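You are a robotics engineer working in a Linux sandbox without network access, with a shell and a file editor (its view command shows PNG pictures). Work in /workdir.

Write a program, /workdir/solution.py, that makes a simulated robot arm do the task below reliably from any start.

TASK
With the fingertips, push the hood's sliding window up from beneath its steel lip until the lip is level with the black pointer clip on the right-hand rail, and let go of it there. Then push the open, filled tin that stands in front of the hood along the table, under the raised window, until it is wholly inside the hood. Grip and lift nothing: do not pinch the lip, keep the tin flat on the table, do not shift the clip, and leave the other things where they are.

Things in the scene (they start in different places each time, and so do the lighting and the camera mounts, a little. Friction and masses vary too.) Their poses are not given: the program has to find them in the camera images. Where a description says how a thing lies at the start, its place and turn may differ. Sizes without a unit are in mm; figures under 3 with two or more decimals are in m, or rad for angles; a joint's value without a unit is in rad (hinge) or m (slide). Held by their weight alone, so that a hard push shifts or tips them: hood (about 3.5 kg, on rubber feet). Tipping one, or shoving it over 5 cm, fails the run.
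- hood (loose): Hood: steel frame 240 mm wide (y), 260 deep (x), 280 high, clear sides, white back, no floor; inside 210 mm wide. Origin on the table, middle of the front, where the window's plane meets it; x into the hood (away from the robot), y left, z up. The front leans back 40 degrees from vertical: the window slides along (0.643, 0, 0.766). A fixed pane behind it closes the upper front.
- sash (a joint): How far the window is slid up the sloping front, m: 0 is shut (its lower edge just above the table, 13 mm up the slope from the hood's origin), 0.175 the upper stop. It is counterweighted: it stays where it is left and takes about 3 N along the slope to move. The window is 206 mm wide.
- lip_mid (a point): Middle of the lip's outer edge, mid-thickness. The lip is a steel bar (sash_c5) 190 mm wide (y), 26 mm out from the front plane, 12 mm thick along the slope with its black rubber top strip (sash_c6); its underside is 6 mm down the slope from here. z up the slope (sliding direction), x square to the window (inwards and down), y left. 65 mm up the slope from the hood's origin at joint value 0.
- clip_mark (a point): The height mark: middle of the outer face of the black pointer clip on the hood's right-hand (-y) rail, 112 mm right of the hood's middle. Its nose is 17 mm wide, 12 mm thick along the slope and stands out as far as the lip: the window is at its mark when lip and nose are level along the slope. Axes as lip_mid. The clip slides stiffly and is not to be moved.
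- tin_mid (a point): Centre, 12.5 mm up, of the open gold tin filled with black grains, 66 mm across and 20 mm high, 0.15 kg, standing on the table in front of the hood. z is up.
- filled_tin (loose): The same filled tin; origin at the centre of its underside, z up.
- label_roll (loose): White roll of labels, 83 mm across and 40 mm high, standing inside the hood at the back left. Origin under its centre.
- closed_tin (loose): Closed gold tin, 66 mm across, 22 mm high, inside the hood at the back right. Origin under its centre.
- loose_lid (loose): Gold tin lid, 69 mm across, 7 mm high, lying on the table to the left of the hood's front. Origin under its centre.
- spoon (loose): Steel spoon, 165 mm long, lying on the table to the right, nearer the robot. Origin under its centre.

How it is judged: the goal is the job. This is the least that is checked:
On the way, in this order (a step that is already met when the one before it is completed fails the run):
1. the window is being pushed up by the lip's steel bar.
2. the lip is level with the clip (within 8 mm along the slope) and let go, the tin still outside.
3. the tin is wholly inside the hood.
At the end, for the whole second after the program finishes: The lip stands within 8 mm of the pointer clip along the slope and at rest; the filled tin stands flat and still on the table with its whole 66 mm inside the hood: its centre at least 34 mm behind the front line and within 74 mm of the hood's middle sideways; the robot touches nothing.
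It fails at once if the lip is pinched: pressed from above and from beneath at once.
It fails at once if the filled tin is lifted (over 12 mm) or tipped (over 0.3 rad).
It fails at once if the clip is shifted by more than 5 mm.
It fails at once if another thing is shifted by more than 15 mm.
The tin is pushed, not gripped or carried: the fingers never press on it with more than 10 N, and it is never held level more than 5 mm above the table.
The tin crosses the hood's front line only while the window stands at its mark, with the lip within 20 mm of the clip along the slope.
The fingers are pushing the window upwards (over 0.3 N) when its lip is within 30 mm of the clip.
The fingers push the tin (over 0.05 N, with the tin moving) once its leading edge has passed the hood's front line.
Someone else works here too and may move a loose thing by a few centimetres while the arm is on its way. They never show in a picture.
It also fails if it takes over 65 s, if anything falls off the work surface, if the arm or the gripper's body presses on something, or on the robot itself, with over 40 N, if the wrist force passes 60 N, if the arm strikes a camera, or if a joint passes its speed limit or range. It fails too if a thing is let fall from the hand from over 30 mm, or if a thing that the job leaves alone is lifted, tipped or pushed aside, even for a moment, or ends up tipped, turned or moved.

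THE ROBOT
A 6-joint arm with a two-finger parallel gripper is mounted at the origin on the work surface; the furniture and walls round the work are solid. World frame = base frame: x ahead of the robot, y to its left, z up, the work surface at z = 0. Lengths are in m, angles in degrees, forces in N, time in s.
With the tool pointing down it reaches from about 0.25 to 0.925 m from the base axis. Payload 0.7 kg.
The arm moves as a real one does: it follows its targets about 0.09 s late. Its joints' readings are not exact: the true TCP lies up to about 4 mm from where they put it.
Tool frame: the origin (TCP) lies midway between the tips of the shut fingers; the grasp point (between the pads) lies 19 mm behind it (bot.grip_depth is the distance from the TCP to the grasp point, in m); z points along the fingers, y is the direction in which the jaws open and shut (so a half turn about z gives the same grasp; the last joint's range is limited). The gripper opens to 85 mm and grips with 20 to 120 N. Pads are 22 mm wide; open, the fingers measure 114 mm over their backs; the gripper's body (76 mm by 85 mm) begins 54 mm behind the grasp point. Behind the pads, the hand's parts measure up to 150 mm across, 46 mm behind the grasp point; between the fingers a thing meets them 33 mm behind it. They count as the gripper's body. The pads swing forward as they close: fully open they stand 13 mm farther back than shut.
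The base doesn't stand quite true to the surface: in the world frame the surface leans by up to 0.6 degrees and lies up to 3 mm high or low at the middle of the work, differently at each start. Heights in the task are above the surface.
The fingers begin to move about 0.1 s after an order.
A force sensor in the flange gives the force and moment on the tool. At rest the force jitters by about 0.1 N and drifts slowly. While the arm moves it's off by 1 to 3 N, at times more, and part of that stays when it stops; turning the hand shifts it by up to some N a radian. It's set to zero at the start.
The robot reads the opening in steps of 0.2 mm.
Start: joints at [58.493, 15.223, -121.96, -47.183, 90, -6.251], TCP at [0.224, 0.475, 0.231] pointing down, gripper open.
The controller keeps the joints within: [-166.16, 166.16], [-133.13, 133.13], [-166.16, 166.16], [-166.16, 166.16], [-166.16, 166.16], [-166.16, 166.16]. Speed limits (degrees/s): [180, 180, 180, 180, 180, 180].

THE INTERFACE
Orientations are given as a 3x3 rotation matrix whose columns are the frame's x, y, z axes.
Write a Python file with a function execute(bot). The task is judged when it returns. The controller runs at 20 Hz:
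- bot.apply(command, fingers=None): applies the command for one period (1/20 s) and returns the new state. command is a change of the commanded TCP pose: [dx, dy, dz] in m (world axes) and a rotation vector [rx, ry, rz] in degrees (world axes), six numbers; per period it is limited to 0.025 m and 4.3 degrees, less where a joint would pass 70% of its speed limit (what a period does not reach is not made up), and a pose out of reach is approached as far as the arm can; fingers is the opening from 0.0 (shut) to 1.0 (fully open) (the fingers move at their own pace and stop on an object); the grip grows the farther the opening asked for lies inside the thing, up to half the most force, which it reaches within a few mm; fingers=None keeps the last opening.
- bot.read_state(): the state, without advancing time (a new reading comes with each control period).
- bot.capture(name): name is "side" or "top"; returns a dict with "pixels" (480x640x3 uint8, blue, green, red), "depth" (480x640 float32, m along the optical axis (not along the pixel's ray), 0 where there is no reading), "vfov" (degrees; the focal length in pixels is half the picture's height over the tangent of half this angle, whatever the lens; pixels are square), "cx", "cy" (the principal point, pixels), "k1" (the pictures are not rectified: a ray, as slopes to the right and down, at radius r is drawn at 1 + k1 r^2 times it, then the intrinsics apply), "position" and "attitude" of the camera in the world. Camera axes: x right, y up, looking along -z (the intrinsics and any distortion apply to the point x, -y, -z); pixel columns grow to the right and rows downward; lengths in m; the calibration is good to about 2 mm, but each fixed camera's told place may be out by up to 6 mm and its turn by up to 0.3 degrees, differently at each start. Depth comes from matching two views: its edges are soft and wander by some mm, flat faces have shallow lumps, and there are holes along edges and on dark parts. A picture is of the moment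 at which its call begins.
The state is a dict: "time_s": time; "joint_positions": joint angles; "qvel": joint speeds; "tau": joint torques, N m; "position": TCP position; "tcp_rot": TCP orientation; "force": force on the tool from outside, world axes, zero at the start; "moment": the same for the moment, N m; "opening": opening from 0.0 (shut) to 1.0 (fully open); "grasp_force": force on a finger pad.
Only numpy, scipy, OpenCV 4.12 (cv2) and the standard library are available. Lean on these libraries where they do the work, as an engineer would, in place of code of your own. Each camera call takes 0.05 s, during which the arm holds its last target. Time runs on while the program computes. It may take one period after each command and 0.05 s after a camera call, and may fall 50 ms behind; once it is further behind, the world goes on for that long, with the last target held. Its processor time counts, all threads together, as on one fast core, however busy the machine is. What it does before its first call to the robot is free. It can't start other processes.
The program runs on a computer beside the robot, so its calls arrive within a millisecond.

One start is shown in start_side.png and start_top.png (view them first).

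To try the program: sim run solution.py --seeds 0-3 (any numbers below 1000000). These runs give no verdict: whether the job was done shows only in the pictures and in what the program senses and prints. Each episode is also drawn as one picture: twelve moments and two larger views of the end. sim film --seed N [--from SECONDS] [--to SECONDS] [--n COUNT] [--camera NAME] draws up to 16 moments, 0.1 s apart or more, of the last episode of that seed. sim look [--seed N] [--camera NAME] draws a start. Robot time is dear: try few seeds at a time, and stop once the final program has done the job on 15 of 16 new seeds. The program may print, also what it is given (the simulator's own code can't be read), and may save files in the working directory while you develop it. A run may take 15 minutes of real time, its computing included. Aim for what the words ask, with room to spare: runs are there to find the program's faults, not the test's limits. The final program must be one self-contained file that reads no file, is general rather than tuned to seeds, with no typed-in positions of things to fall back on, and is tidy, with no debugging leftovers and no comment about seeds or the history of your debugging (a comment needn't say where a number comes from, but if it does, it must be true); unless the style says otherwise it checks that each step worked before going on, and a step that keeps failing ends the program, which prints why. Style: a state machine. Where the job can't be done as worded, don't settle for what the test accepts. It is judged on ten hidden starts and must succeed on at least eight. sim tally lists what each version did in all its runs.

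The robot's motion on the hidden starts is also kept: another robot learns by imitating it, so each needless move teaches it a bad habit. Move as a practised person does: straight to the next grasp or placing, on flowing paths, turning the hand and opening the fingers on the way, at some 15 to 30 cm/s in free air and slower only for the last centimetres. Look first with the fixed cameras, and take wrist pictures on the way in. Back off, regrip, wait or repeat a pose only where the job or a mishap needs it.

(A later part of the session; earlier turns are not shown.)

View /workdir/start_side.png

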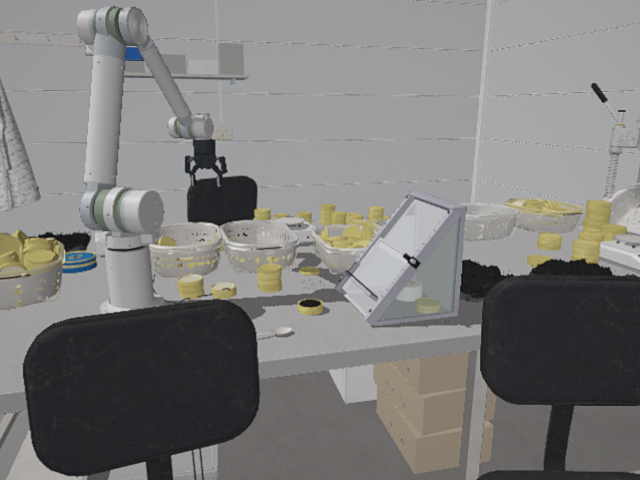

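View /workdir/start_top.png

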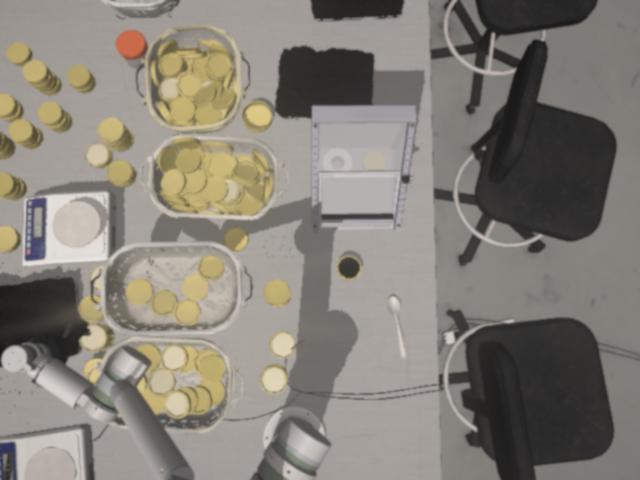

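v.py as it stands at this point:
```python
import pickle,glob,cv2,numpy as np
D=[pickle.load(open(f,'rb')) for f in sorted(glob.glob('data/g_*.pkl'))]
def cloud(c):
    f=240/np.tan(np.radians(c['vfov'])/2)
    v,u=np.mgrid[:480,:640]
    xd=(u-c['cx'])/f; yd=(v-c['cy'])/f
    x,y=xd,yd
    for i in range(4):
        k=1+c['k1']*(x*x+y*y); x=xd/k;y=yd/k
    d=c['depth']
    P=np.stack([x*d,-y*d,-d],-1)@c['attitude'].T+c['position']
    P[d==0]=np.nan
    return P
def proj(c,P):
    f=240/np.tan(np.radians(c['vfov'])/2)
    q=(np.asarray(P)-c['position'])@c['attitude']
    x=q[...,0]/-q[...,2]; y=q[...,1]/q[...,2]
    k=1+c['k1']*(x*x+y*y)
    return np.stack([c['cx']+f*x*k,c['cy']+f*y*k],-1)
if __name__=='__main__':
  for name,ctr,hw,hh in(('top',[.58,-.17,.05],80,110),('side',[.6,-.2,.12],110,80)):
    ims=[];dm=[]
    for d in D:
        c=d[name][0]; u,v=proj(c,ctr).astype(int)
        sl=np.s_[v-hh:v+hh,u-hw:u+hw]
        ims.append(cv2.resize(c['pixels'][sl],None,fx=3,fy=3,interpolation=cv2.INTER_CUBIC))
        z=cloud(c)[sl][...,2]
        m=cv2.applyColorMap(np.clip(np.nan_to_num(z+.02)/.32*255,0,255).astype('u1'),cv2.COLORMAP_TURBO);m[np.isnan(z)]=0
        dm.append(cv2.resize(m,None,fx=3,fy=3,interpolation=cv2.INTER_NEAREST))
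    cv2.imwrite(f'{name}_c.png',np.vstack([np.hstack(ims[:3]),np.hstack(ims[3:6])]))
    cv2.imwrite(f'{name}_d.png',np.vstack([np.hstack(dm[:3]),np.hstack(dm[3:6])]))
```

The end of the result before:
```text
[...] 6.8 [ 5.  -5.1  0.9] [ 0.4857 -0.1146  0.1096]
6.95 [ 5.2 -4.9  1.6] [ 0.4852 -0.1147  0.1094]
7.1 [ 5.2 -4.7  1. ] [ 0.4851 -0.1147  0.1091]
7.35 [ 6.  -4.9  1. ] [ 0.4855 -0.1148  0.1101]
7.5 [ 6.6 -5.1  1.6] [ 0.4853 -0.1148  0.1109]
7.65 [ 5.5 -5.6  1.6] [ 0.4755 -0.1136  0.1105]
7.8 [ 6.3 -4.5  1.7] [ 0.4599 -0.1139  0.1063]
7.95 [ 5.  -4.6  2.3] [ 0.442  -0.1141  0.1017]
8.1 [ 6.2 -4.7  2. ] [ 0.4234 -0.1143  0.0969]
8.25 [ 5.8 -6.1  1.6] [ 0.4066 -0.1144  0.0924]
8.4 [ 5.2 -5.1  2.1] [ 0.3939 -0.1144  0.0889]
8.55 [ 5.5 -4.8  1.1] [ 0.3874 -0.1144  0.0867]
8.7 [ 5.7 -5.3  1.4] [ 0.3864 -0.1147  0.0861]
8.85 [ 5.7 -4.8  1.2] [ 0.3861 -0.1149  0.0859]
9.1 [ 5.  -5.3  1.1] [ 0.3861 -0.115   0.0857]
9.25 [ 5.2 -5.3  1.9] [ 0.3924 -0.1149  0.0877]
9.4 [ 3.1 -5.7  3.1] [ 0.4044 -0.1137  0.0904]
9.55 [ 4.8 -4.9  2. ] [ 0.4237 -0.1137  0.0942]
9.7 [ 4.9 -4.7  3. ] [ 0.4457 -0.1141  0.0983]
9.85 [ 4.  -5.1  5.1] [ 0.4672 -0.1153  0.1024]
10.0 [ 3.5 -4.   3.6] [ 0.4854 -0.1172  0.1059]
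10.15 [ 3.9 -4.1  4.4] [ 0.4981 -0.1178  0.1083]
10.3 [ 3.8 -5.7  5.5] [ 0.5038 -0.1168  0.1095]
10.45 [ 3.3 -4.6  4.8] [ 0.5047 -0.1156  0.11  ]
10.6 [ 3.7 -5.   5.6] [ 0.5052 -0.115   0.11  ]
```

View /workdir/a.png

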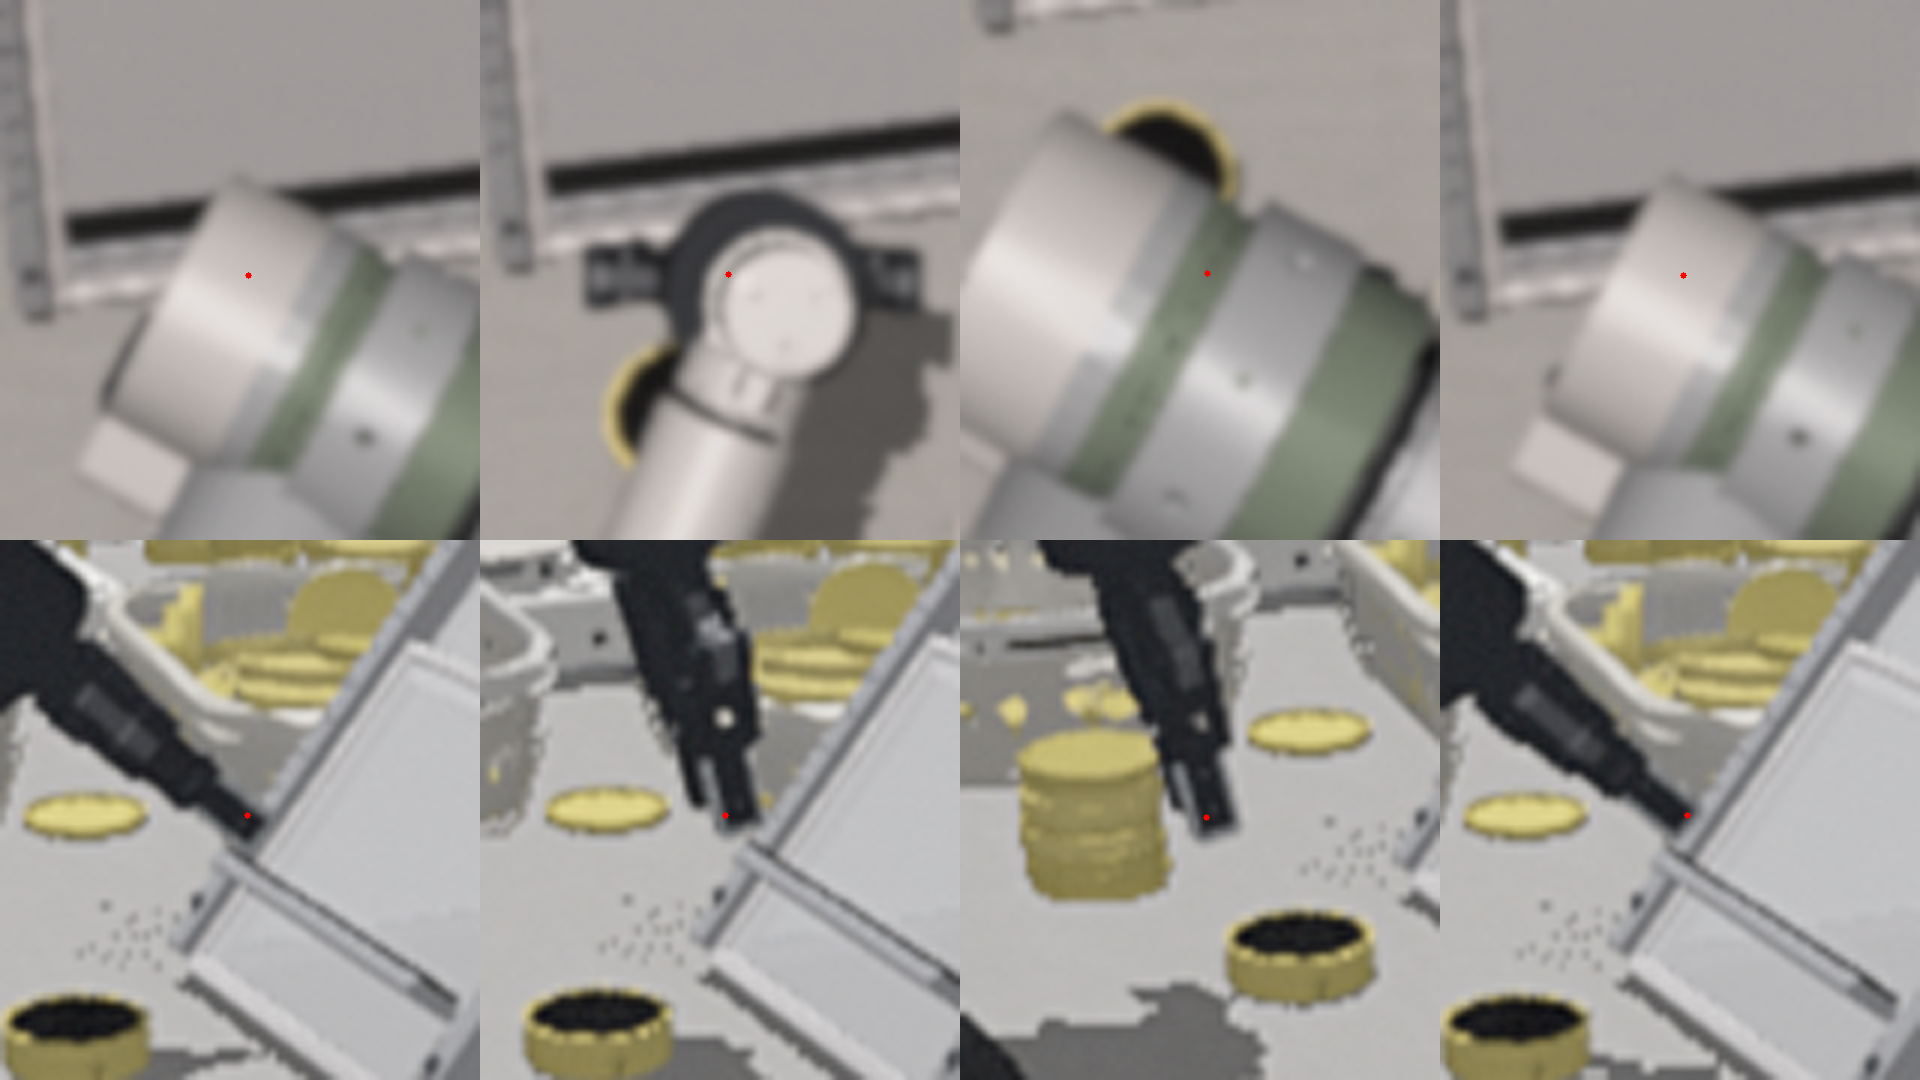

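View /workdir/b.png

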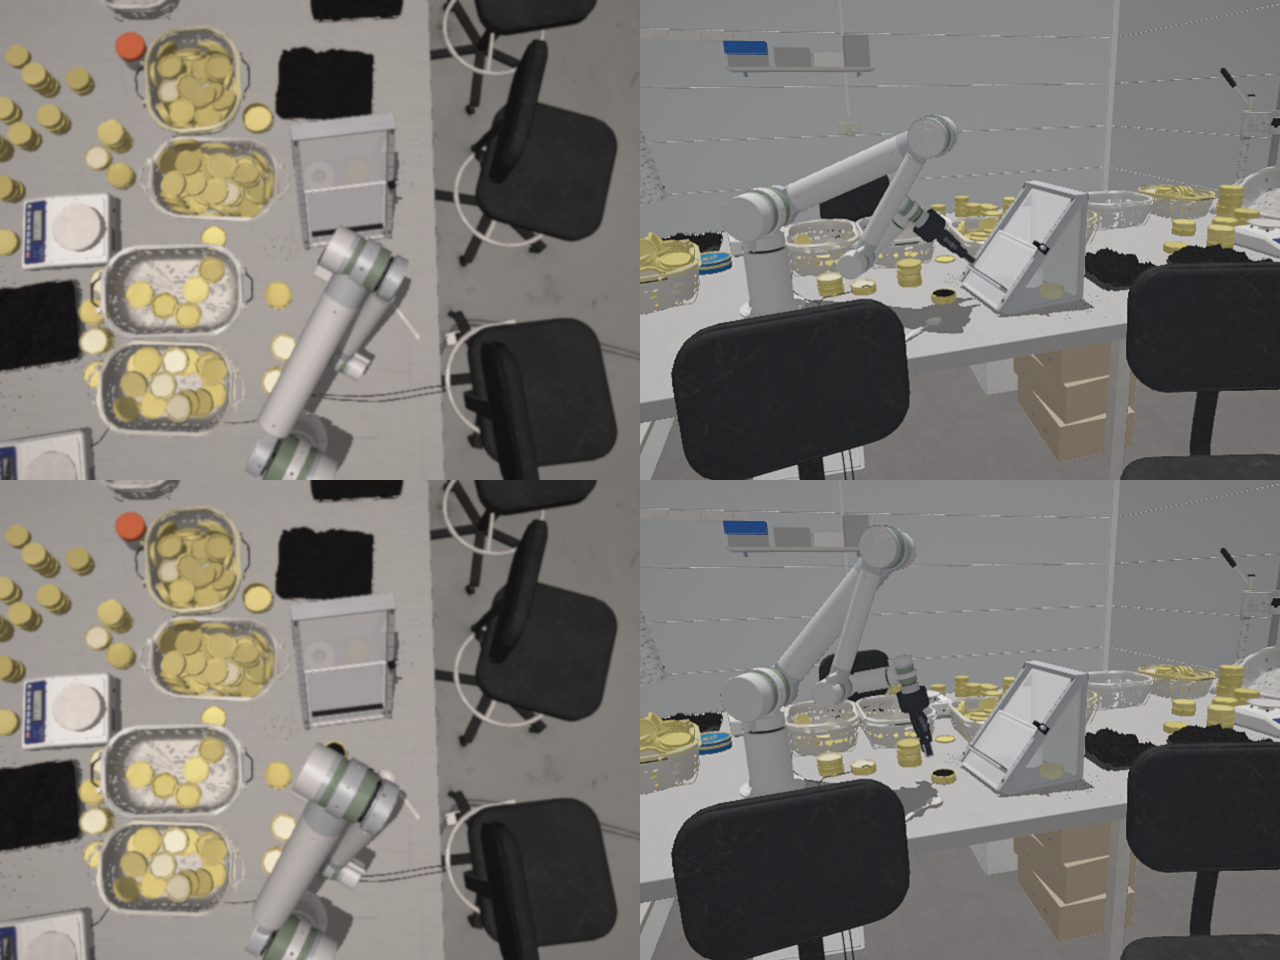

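```bash
cd /workdir; cat > fk.py <<'E'
import pickle,glob,numpy as np
from scipy.spatial.transform import Rotation as Rot
from scipy.optimize import least_squares
d=pickle.load(open(sorted(glob.glob('data/p_*'))[0],'rb'));L=d['log'][::2]
q=np.radians([x['joint_positions'] for x in L]);P=np.array([x['position'] for x in L]);R=Rot.from_matrix([x['tcp_rot'] for x in L])
q0=q[0]
def rots(ax,q):
    T=[Rot.identity(len(q))]
    for i in range(6):T.append(T[-1]*Rot.from_rotvec(np.outer(q[:,i]-q0[i],ax[i]/np.linalg.norm(ax[i]))))
    return T
rng=np.random.default_rng(0);best=None
for t in range(12):
    r=least_squares(lambda x:(rots(x.reshape(6,3),q)[-1]*R[0]*R.inv()).as_rotvec().ravel(),rng.normal(size=18),max_nfev=60)
    if best is None or r.cost<best.cost:best=r
ax=best.x.reshape(6,3);ax/=np.linalg.norm(ax,axis=1)[:,None];print(best.cost,ax.round(3))
T=rots(ax,q)
A=np.concatenate([(T[i].as_matrix()-T[i+1].as_matrix()) for i in range(6)],2).reshape(-1,18)
b=(P-T[-1].apply(P[0])).ravel()
x=np.linalg.lstsq(A,b,rcond=1e-5)[0];print(abs(A@x-b).max(),x.reshape(6,3).round(4))
T0=rots(ax,np.zeros((1,6)));pts=x.reshape(6,3);o=np.zeros(3)
for i in range(6):
    print(i,T0[i].apply(ax[i]).round(3),(T0[i].apply(pts[i])+o).round(4));o=o+(T0[i].apply(pts[i])-T0[i+1].apply(pts[i]))[0]
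print((T0[6].apply(P[0])+o).round(4),(T0[6]*R[0]).as_matrix().round(3))
E
python fk.py
```

```text
1.0760443822070903e-29 [[-0.     0.     1.   ]
 [-0.853  0.523  0.   ]
 [ 0.853 -0.523 -0.   ]
 [-0.853  0.523  0.   ]
 [ 0.523  0.853 -0.001]
 [-0.001 -0.001 -1.   ]]
1.2212453270876722e-15 [[-0.     -0.      0.    ]
 [-0.     -0.      0.2548]
 [ 0.0633  0.1033  0.6992]
 [ 0.1853  0.3023  0.4468]
 [-0.0484  0.0304  0.4473]
 [ 0.2237  0.4743 -0.0007]]
0 [[-0.  0.  1.]] [[-0. -0.  0.]]
1 [[0. 1. 0.]] [[-0.     -0.      0.2548]]
2 [[-0. -1. -0.]] [[ 0.     -0.      0.7155]]
3 [[0. 1. 0.]] [[ 0.     -0.      1.0593]]
4 [[-0.  0.  1.]] [[0.     0.0572 0.7052]]
5 [[-0. -1.  0.]] [[ 0.     -0.3901  1.2265]]
[[ 0.     -0.1587  1.2265]] [[[ 0. -1. -0.]
  [ 0.  0. -1.]
  [ 1.  0.  0.]]]
```

```bash
cd /workdir; cat > ik.py <<'E'
import numpy as np
from scipy.spatial.transform import Rotation as Rot
from scipy.optimize import least_squares
AX=np.array([[0,0,1],[0,1,0],[0,-1,0],[0,1,0],[0,0,1],[0,-1,0.]])
PT=np.array([[0,0,0],[0,0,.2548],[0,0,.7155],[0,0,1.0593],[0,.0572,1.2265],[0,.0572,1.2265]])
def fk(q):
    R=np.eye(3);o=np.zeros(3);pts=[]
    for a,p,t in zip(AX,PT,q):
        pts.append(R@p+o);r=Rot.from_rotvec(a*np.radians(t)).as_matrix();o=o+R@(p-r@p);R=R@r
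    return R@[0,-.1587,1.2265]+o,R@np.array([[0,-1,0],[0,0,-1],[1,0,0.]]),pts
def ik(p,R):
    def f(q):a,b,_=fk(q);return np.r_[a-p,Rot.from_matrix(b@R.T).as_rotvec()*.3]
    return least_squares(f,[-22,35,-141,-97,95,-21]).x
if __name__=='__main__':
  print(fk([58.493, 15.223, -121.96, -47.183, 90, -6.251])[0])
  for tau in(0,12,20,25,30,35):
    for p in([.30,-.12,.01],[.40,-.1,.1],[.47,-.1,.035],[.56,-.13,.035],[.68,-.13,.15]):
        a=np.radians(tau);R=np.array([[np.cos(a),0,np.sin(a)],[0,-1,0],[np.sin(a),0,-np.cos(a)]]).T
        q=ik(p,R);e=fk(q)[2][2];c=np.array([.29,-.04,1.43]);pr=c+(e-c)*(c[2]-.05)/(c[2]-e[2])
        print(tau,p,q.round(0),'elbow',e.round(2),'shadow',pr[:2].round(2))
E
python ik.py; python - <<'E'
from v import *
P=cloud(D[0]['top'][0]);k=np.isfinite(P[...,2]);Q=P[k]
for y in np.arange(.5,-.35,-.05):print('%5.2f'%y,[int(1e3*np.percentile(np.r_[0,Q[(abs(Q[:,0]-x)<.025)&(abs(Q[:,1]-y)<.025),2]],97)) for x in np.arange(.15,.65,.05)])
E
```

```text
[0.22394543 0.4747977  0.23124757]
0 [0.3, -0.12, 0.01] [ -32.   67. -166. -143.   90.  -32.] elbow [ 0.36 -0.22  0.43] shadow [ 0.39 -0.3 ]
0 [0.4, -0.1, 0.1] [ -22.   29. -148.  -87.   90.  -22.] elbow [ 0.2  -0.08  0.66] shadow [ 0.14 -0.12]
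0 [0.47, -0.1, 0.035] [ -19.   42. -138.  -90.   90.  -19.] elbow [ 0.29 -0.1   0.59] shadow [ 0.3  -0.14]
0 [0.56, -0.13, 0.035] [ -19.   44. -122.  -76.   90.  -19.] elbow [ 0.3  -0.1   0.58] shadow [ 0.31 -0.14]
0 [0.68, -0.13, 0.15] [-16.  38. -98. -47.  90. -16.] elbow [ 0.28 -0.08  0.62] shadow [ 0.27 -0.1 ]
12 [0.3, -0.12, 0.01] [ -37.  139. -187. -246.   97.  -36.] elbow [ 0.24 -0.18 -0.09] shadow [ 0.25 -0.17]
12 [0.4, -0.1, 0.1] [ -25.   39. -156. -117.   95.  -24.] elbow [ 0.27 -0.12  0.61] shadow [ 0.25 -0.18]
12 [0.47, -0.1, 0.035] [ -21.   51. -144. -116.   94.  -20.] elbow [ 0.33 -0.13  0.55] shadow [ 0.36 -0.18]
12 [0.56, -0.13, 0.035] [ -20.   49. -128.  -99.   94.  -20.] elbow [ 0.33 -0.12  0.56] shadow [ 0.35 -0.17]
12 [0.68, -0.13, 0.15] [ -17.   39. -107.  -68.   93.  -16.] elbow [ 0.28 -0.08  0.61] shadow [ 0.27 -0.11]
20 [0.3, -0.12, 0.01] [ -41.  150. -186. -262.  103.  -39.] elbow [ 0.17 -0.15 -0.15] shadow [ 0.19 -0.13]
20 [0.4, -0.1, 0.1] [ -27.   51. -161. -140.   99.  -25.] elbow [ 0.32 -0.16  0.54] shadow [ 0.34 -0.23]
20 [0.47, -0.1, 0.035] [ -22.   59. -147. -134.   97.  -21.] elbow [ 0.36 -0.15  0.5 ] shadow [ 0.4 -0.2]
20 [0.56, -0.13, 0.035] [ -21.   54. -131. -114.   97.  -20.] elbow [ 0.35 -0.14  0.53] shadow [ 0.38 -0.19]
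20 [0.68, -0.13, 0.15] [ -17.   41. -112.  -82.   96.  -16.] elbow [ 0.29 -0.09  0.6 ] shadow [ 0.29 -0.12]
25 [0.3, -0.12, 0.01] [ -44.  124. -173. -225.  107.  -41.] elbow [ 0.28 -0.26 -0.  ] shadow [ 0.28 -0.26]
25 [0.4, -0.1, 0.1] [ -28.   60. -163. -156.  101.  -26.] elbow [ 0.35 -0.19  0.48] shadow [ 0.38 -0.26]
25 [0.47, -0.1, 0.035] [ -23.   64. -148. -145.  100.  -21.] elbow [ 0.38 -0.16  0.46] shadow [ 0.42 -0.21]
25 [0.56, -0.13, 0.035] [ -22.   57. -132. -123.   99.  -20.] elbow [ 0.36 -0.15  0.5 ] shadow [ 0.39 -0.2 ]
25 [0.68, -0.13, 0.15] [ -18.   43. -114.  -91.   97.  -16.] elbow [ 0.3  -0.1   0.59] shadow [ 0.3  -0.13]
30 [0.3, -0.12, 0.01] [ -47.  126. -170. -228.  111.  -43.] elbow [ 0.26 -0.27 -0.02] shadow [ 0.26 -0.26]
30 [0.4, -0.1, 0.1] [ -30.   70. -164. -171.  104.  -26.] elbow [ 0.38 -0.21  0.41] shadow [ 0.41 -0.28]
30 [0.47, -0.1, 0.035] [ -24.   69. -148. -155.  102.  -21.] elbow [ 0.39 -0.18  0.42] shadow [ 0.43 -0.23]
30 [0.56, -0.13, 0.035] [ -23.   61. -133. -132.  101.  -20.] elbow [ 0.37 -0.16  0.48] shadow [ 0.41 -0.21]
30 [0.68, -0.13, 0.15] [ -18.   45. -116. -100.   99.  -16.] elbow [ 0.31 -0.1   0.58] shadow [ 0.32 -0.14]
35 [0.3, -0.12, 0.01] [ -50.  128. -167. -229.  116.  -44.] elbow [ 0.24 -0.28 -0.03] shadow [ 0.24 -0.27]
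35 [0.4, -0.1, 0.1] [ -31.   79. -165. -184.  107.  -26.] elbow [ 0.39 -0.23  0.35] shadow [ 0.41 -0.29]
35 [0.47, -0.1, 0.035] [ -25.   74. -147. -164.  104.  -21.] elbow [ 0.4  -0.19  0.38] shadow [ 0.44 -0.24]
35 [0.56, -0.13, 0.035] [ -24.   65. -133. -141.  103.  -20.] elbow [ 0.38 -0.17  0.45] shadow [ 0.42 -0.22]
35 [0.68, -0.13, 0.15] [ -19.   47. -117. -108.  101.  -16.] elbow [ 0.32 -0.11  0.57] shadow [ 0.34 -0.15]
 0.50 [347, 498, 498, 116, 120, 124, 108, 96, 102, 85]
 0.45 [438, 498, 498, 353, 120, 112, 116, 112, 21, 21]
 0.40 [479, 482, 220, 75, 46, 46, 65, 116, 24, 102]
 0.35 [484, 480, 300, 96, 43, 39, 52, 117, 24, 108]
 0.30 [517, 507, 486, 100, 44, 41, 46, 115, 98, 111]
 0.25 [583, 520, 486, 105, 41, 47, 47, 117, 105, 91]
 0.20 [628, 74, 122, 114, 34, 43, 91, 113, 103, 101]
 0.15 [632, 117, 18, 112, 114, 109, 115, 23, 98, 92]
 0.10 [58, 37, 19, 20, 73, 73, 20, 21, 91, 100]
 0.05 [65, 61, 38, 18, 80, 80, 20, 20, 19, 103]
 0.00 [49, 36, 42, 18, 63, 54, 16, 49, 104, 168]
-0.05 [17, 16, 16, 20, 18, 22, 27, 78, 106, 160]
-0.10 [18, 15, 18, 18, 18, 40, 40, 72, 93, 149]
-0.15 [15, 18, 19, 17, 17, 20, 24, 33, 88, 145]
-0.20 [19, 16, 15, 17, 17, 17, 16, 17, 83, 142]
-0.25 [17, 17, 18, 17, 19, 18, 18, 17, 73, 136]
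-0.30 [15, 16, 19, 18, 18, 19, 19, 17, 17, 15]
```

```bash
cd /workdir; cat > part1.py <<'E'
"""Raise the hood's window to the pointer clip, then push the filled tin in under it.

The scene is measured in the top camera's frame. The side camera is tied to that frame
by the tin, and the arm by a sighting of its fingertips. Lengths in m, angles in rad.
"""
import cv2
import numpy as np
from scipy.ndimage import gaussian_filter1d, label
from scipy.spatial.transform import Rotation

cv2.setNumThreads(1)

# Hood frame: x into the hood, y left, z up. On the sloping front, s runs along
# UP_SLOPE from the hood's origin and n along OUTWARD from the front plane.
LEAN = np.radians(40)
UP_SLOPE = np.array([np.sin(LEAN), 0, np.cos(LEAN)])
OUTWARD = np.array([-np.cos(LEAN), 0, np.sin(LEAN)])
X, Y, Z = np.eye(3)
HOOD_HEIGHT = 0.280
HOOD_TOP_X = 0.228            # middle of the part that stands higher than 255 mm
SLIDING_PANE_N = 0.0025
FIXED_PANE_N = -0.0085
LIP_N = 0.026
LIP_HALF = 0.006
STRIP_S = 0.0045              # the black strip's middle, above the lip's middle
STRIP_N = 0.015
CLIP_Y = -0.112
TIN_RADIUS = 0.033
TIN_HEIGHT = 0.020
PAD_HALF = 0.011


class StepFailed(Exception):
    """A step did not work; `retry` names the state from which to try again."""

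    def __init__(self, why, retry):
        super().__init__(why)
        self.retry = retry


def unit(v):
    return v / np.linalg.norm(v)


def on_front(s, y, n):
    """Hood-frame points from coordinates on the sloping front."""
    s, y, n = (np.asarray(a)[..., None] for a in (s, y, n))
    return s * UP_SLOPE + y * Y + n * OUTWARD


class Frame:
    """A frame standing on the table."""

    def __init__(self, origin, up, yaw):
        side = unit(np.cross(up, [np.cos(yaw), np.sin(yaw), 0]))
        self.origin, self.up, self.yaw = origin, up, yaw
        self.axes = np.column_stack([np.cross(side, up), side, up])

    def world(self, points):
        return np.asarray(points) @ self.axes.T + self.origin

    def local(self, points):
        return (points - self.origin) @ self.axes

    def moved(self, shift, turn=0.0):
        return Frame(self.world(shift), self.up, self.yaw + turn)


class View:
    """One picture with its camera model; `shift` corrects the camera's told place."""

    def __init__(self, shot, shift=0.0):
        self.pixels, self.depth, self.k1 = shot["pixels"], shot["depth"], shot["k1"]
        self.focal = len(self.depth) / 2 / np.tan(np.radians(shot["vfov"]) / 2)
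        self.centre = np.array([shot["cx"], shot["cy"]])
        self.position = np.asarray(shot["position"]) + shift
        self.axes = np.asarray(shot["attitude"]) * [1, -1, -1]

    def project(self, points):
        seen = (points - self.position) @ self.axes
        slopes = seen[..., :2] / seen[..., 2:]
        stretch = 1 + self.k1 * (slopes ** 2).sum(-1, keepdims=True)
        return self.centre + self.focal * slopes * stretch

    def rays(self, pixels):
        """World directions through pixels, scaled to unit depth."""
        slopes = (pixels - self.centre) / self.focal
        slopes = slopes / (1 + self.k1 * (slopes ** 2).sum(-1, keepdims=True))
        return slopes @ self.axes[:, :2].T + self.axes[:, 2]

    def cloud(self, step=2):
        """World points of every step-th pixel; those without depth lie at the camera."""
        rows, cols = np.mgrid[:self.depth.shape[0]:step, :self.depth.shape[1]:step]
        rays = self.rays(np.stack([cols, rows], -1))
        return self.position + rays * self.depth[::step, ::step, None]

    def colours(self, grid):
        """The picture resampled at a grid of world points."""
        where = self.project(grid).astype(np.float32)
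        return cv2.remap(self.pixels, where, None, cv2.INTER_LINEAR).astype(np.float32)


# ---------------------------------------------------------------- perception

def blackness(colours):
    """1 on black parts, 0 on the light surroundings, one half on the edge between."""
    value = colours.max(-1)
    return np.clip((0.65 - value / np.median(value)) / 0.35, 0, 1)


def black_blobs(black):
    """Weight images of the separate black patches."""
    labels, count = label(black > 0.5)
    for i in range(1, count + 1):
        patch = (labels == i).astype(np.uint8)
        if patch.sum() > 20:
            yield black * cv2.dilate(patch, np.ones((3, 3), np.uint8))


def spread(grid, weights):
    """Weighted centre and covariance of a grid's points."""
    used = weights > 0
    return (np.average(grid[used], 0, weights[used]),
            np.cov(grid[used].T, aweights=weights[used]))


def fit_table(points, near):
    """The table's frame under a point."""
    points = points[(np.abs(points[:, 2]) < 0.025)
                    & (np.linalg.norm(points[:, :2] - near[:2], axis=1) < 0.3)]
    terms = np.column_stack([points[:, :2] - near[:2], np.ones(len(points))])
    plane = np.array([0, 0, np.median(points[:, 2])])
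    for band in (0.008, 0.005, 0.004):
        flat = np.abs(terms @ plane - points[:, 2]) < band
        plane = np.linalg.lstsq(terms[flat], points[flat, 2], rcond=None)[0]
    return np.array([*near[:2], plane[2]]), unit(np.array([-plane[0], -plane[1], 1]))


def hood_guesses(cloud):
    """Rough hood frames, one for each flat top of the hood's height and size."""
    labels, count = label(np.abs(cloud[..., 2] - HOOD_HEIGHT) < 0.025)
    for i in np.flatnonzero(np.bincount(labels.ravel())[1:] > 150) + 1:
        middle, sides, angle = cv2.minAreaRect(cloud[labels == i][:, :2].astype(np.float32))
        if 0.20 < max(sides) < 0.27 and min(sides) < 0.10:
            yaw = np.radians((angle + 90 * (sides[0] > sides[1]) + 90) % 180 - 90)
            front = np.array(middle) - HOOD_TOP_X * np.array([np.cos(yaw), np.sin(yaw)])
            yield Frame(*fit_table(cloud.reshape(-1, 3), front), yaw)


def settle_on_panes(hood, points, lip_s):
    """Slide the frame along its x until the two panes lie where the depth puts them."""
    local = hood.local(points)
    s, n = local @ UP_SLOPE, local @ OUTWARD
    front = (np.abs(local[:, 1]) < 0.085) & (np.abs(n) < 0.03)
    sliding = front & (s > lip_s + 0.03) & (s < min(lip_s + 0.11, 0.31))
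    fixed = front & (s > lip_s + 0.15) & (s < 0.31)
    misfit = np.concatenate([n[sliding] - SLIDING_PANE_N, n[fixed] - FIXED_PANE_N])
    if len(misfit) < 100:
        return None
    return hood.moved(X * np.median(misfit) / OUTWARD[0])


def settle_on_strip(hood, top):
    """Turn and centre the frame on the lip's black strip; also gives the lip's s."""
    s, y = np.mgrid[0.03:0.27:0.0015, -0.13:0.13:0.0015]
    grid = on_front(s, y, STRIP_N)
    black = blackness(top.colours(hood.world(grid)))
    row = np.argmax(gaussian_filter1d(black.sum(1), 4))
    black[np.abs(s - s[row, 0]) > 0.02] = 0
    thickness = black.sum(0)
    usual = np.median(thickness)
    if usual < 4:
        return None
    columns = np.flatnonzero(thickness > usual / 2)
    inner = np.abs(thickness - usual) < usual / 4
    across = y[0, inner]
    middles = (black * s).sum(0)[inner] / thickness[inner]
    clean = np.ones(len(across), bool)
    for band in (0.004, 0.002, 0.002):
        slope, level = np.polyfit(across[clean], middles[clean], 1)
        clean = np.abs(level + slope * across - middles) < band
        if clean.sum() < 30:
            return None
    ends = y[0, columns[0]], y[0, columns[0]] + 0.190
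    if across[clean].max() - across[clean].min() < 0.16:
        return None
    # The strip is level: followed to its own height, the rays show how it is turned.
    seen = on_front(level + slope * np.array(ends), ends, STRIP_N)
    eye = hood.local(top.position)
    seen = eye + (seen - eye) * ((seen[:, 2].mean() - eye[2]) / (seen[:, 2:] - eye[2]))
    along, middle = seen[1] - seen[0], seen.mean(0)
    turned = hood.moved(Y * middle[1], np.arctan2(-along[0], along[1]))
    centred = turned.moved(Y * turned.local(hood.world(middle))[1])
    return centred, middle @ UP_SLOPE - STRIP_S


def find_hood(top):
    """The hood's frame and the lip's s from the top view, or None."""
    cloud = top.cloud()
    for hood in hood_guesses(cloud):
        points = cloud[np.linalg.norm(cloud - hood.origin, axis=-1) < 0.35]
        for _ in range(3):
            found = settle_on_strip(hood, top)
            hood = found and settle_on_panes(found[0], points, found[1])
            if hood is None:
                break
        else:
            return hood, found[1]
    return None


def find_tin(view, hood):
    """Hood-frame centre of the filled tin's top (a black disc in a gold ring), or None."""
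    cell = 0.002
    x, y = np.mgrid[-0.24:0.14:cell, -0.18:0.18:cell]
    grid = np.stack([x, y, np.full_like(x, TIN_HEIGHT)], -1)
    colours = view.colours(hood.world(grid))
    gold = colours[..., 0] < 0.75 * colours[..., 1:].min(-1)
    for blob in black_blobs(blackness(colours)):
        centre, covariance = spread(grid, blob)
        radii = 2 * np.sqrt(np.linalg.eigvalsh(covariance[:2, :2]))
        ring = np.abs(np.hypot(x - centre[0], y - centre[1]) - TIN_RADIUS) < cell
        if 0.020 < radii[0] and radii[1] < TIN_RADIUS and gold[ring].mean() > 0.3:
            return centre
    return None


def find_clip(side, hood):
    """Hood-frame centre of the clip as the side view shows it, or None."""
    s, n = np.mgrid[0.09:0.28:0.001, -0.045:0.045:0.001]
    grid = on_front(s, CLIP_Y, n)
    black = blackness(side.colours(hood.world(grid)))
    black = cv2.morphologyEx(black, cv2.MORPH_OPEN, np.ones((1, 1), np.uint8))
    for blob in black_blobs(black):
        if 300 < blob.sum() < 1200:
            return spread(grid, blob)[0],blob
    return None
E
cat > t1.py <<'E'
from part1 import *
from v import D
import time
ims=[];im2=[]
for d in D:
  for i in range(2):
    t=time.process_time()
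    top=View(d['top'][i]);side=View(d['side'][i]);hood,ls=find_hood(top);t1=time.process_time()
    tin=find_tin(top,hood);ts=find_tin(side,hood);t2=time.process_time()
    a,b=hood.world(tin),hood.world(ts);r=unit(b-side.position);sh=(a-b)-r*((a-b)@r)
    side=View(d['side'][i],sh);cl,blob=find_clip(side,hood)
    print((hood.origin*1e3).round(1),np.degrees(hood.yaw).round(2),'lip %.1f'%(ls*1e3),(tin*1e3).round(1),'sh',(sh*1e3).round(1),'clip %.1f %.1f'%(cl@UP_SLOPE*1e3,cl@OUTWARD*1e3),int(blob.sum()),round(t1-t,3),round(t2-t1,3))
  s,n=np.mgrid[.03:-.03:-.0002,.04:-.04:-.0002]
  im=side.colours(hood.world(on_front(s+cl@UP_SLOPE,CLIP_Y,n))).astype('u1');im[:,70]=(0,0,255);im[150,::4]=(0,0,255);ims.append(im)
  s,y=np.mgrid[.03:-.03:-.0002,.12:-.12:-.0006]
  im=side.colours(hood.world(on_front(s+ls,y,LIP_N))).astype('u1');im[120,::8]=im[180,::8]=(0,0,255);im2.append(im)
cv2.imwrite('a.png',np.vstack([np.hstack(x) for x in(ims[:3],ims[3:6],im2[:3],im2[3:6])]))
E
python t1.py
python - <<'E'
from ik import *
for z in(.01,.04,.11):
  o=[]
  for r in np.arange(.30,.58,.03):
    best=None
    for tau in range(-20,36,2):
        a=np.radians(tau);R=np.array([[np.cos(a),0,np.sin(a)],[0,-1,0],[np.sin(a),0,-np.cos(a)]]).T
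        q=ik([r*.96,-r*.28,z],R)
        if q[2]<-155 or q[3]<-135:break
        best=tau
    o.append((round(float(r),2),best))
  print(z,o)
E
```

View /workdir/a.png

```text
0.01 [(0.3, -20), (0.33, -14), (0.36, -6), (0.39, 2), (0.42, 10), (0.45, 14), (0.48, 18), (0.51, 22), (0.54, 26), (0.57, 30)]
0.04 [(0.3, -20), (0.33, -14), (0.36, -6), (0.39, 2), (0.42, 12), (0.45, 16), (0.48, 20), (0.51, 24), (0.54, 28), (0.57, 32)]
0.11 [(0.3, -14), (0.33, -8), (0.36, -2), (0.39, 4), (0.42, 12), (0.45, 22), (0.48, 26), (0.51, 30), (0.54, 32), (0.57, 34)]
Traceback (most recent call last):
  File "/workdir/t1.py", line 10, in <module>
    a,b=hood.world(tin),hood.world(ts);r=unit(b-side.position);sh=(a-b)-r*((a-b)@r)
        ~~~~~~~~~~^^^^^
  File "/workdir/part1.py", line 60, in world
    return np.asarray(points) @ self.axes.T + self.origin
           ~~~~~~~~~~~~~~~~~~~^~~~~~~~~~~~~
ValueError: matmul: Input operand 0 does not have enough dimensions (has 0, gufunc core with signature (n?,k),(k,m?)->(n?,m?) requires 1)
```

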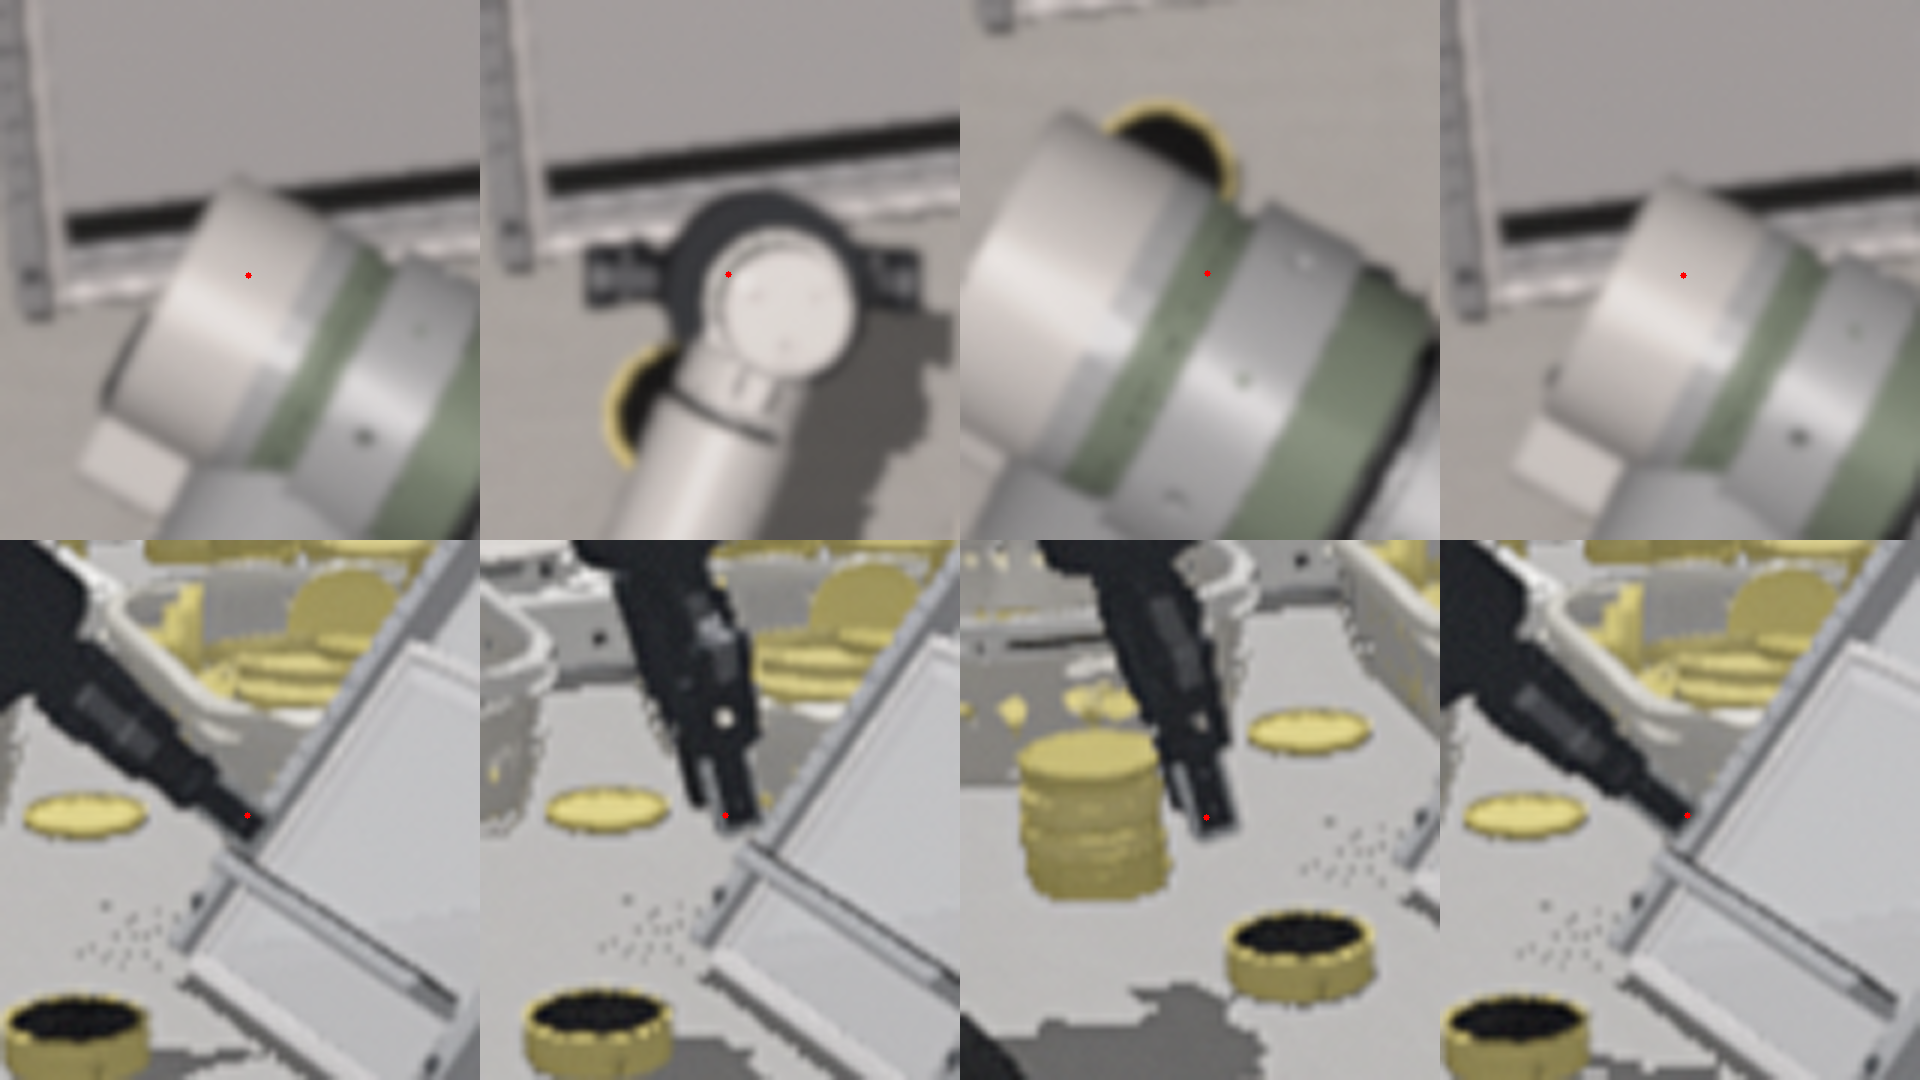

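```bash
cd /workdir; cat > t0.py <<'E'
from part1 import *
from v import D
R=[]
for d in D:
  top=View(d['top'][0]);hood,ls=find_hood(top);r=[]
  for view in(top,View(d['side'][0])):
    cell=.002
    x, y = np.mgrid[-0.24:0.14:cell, -0.18:0.18:cell]
    grid = np.stack([x, y, np.full_like(x, TIN_HEIGHT)], -1)
    c = view.colours(hood.world(grid));b=blackness(c)
    gold = c[..., 0] < 0.75 * c[..., 1:].min(-1)
    r+=[c,np.stack([b*255,gold*255,gold*255],-1)]
    for blob in black_blobs(b):
        centre, covariance = spread(grid, blob)
        radii = 2 * np.sqrt(np.linalg.eigvalsh(covariance[:2, :2]))
        if radii[0]>.015:print(centre.round(4),radii.round(4),[gold[np.abs(np.hypot(x - centre[0], y - centre[1]) - rr) < cell].mean().round(2) for rr in(.029,.031,.033)])
  R.append(np.vstack(r))
cv2.imwrite('a.png',np.hstack(R).astype('u1'))
E
python t0.py
```

View /workdir/a.png

```text
[-0.0736  0.043   0.02  ] [0.0261 0.0261] [np.float64(0.99), np.float64(0.71), np.float64(0.22)]
[-0.089  0.015  0.02 ] [0.0233 0.0265] [np.float64(0.65), np.float64(0.5), np.float64(0.39)]
[-0.0825  0.0303  0.02  ] [0.0263 0.0267] [np.float64(1.0), np.float64(0.82), np.float64(0.34)]
[-0.225  -0.0082  0.02  ] [0.0207 0.1526] [np.float64(0.0), np.float64(0.0), np.float64(0.0)]
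[-0.0893  0.0217  0.02  ] [0.0245 0.0267] [np.float64(0.77), np.float64(0.59), np.float64(0.41)]
[-0.0867 -0.0375  0.02  ] [0.0258 0.0262] [np.float64(0.91), np.float64(0.61), np.float64(0.26)]
[-0.0913 -0.0553  0.02  ] [0.0238 0.0261] [np.float64(0.66), np.float64(0.52), np.float64(0.39)]
[-0.0833  0.0387  0.02  ] [0.0263 0.0265] [np.float64(1.0), np.float64(0.89), np.float64(0.46)]
[-0.0754  0.0209  0.02  ] [0.0236 0.0269] [np.float64(0.69), np.float64(0.57), np.float64(0.43)]
[-0.1002 -0.0151  0.02  ] [0.0271 0.0275] [np.float64(0.88), np.float64(0.41), np.float64(0.01)]
[-0.0921 -0.0043  0.02  ] [0.0236 0.0272] [np.float64(0.61), np.float64(0.57), np.float64(0.44)]
[-0.0874 -0.0483  0.02  ] [0.0271 0.0275] [np.float64(0.89), np.float64(0.45), np.float64(0.06)]
[-0.0878 -0.0426  0.02  ] [0.0252 0.027 ] [np.float64(0.82), np.float64(0.64), np.float64(0.43)]
```

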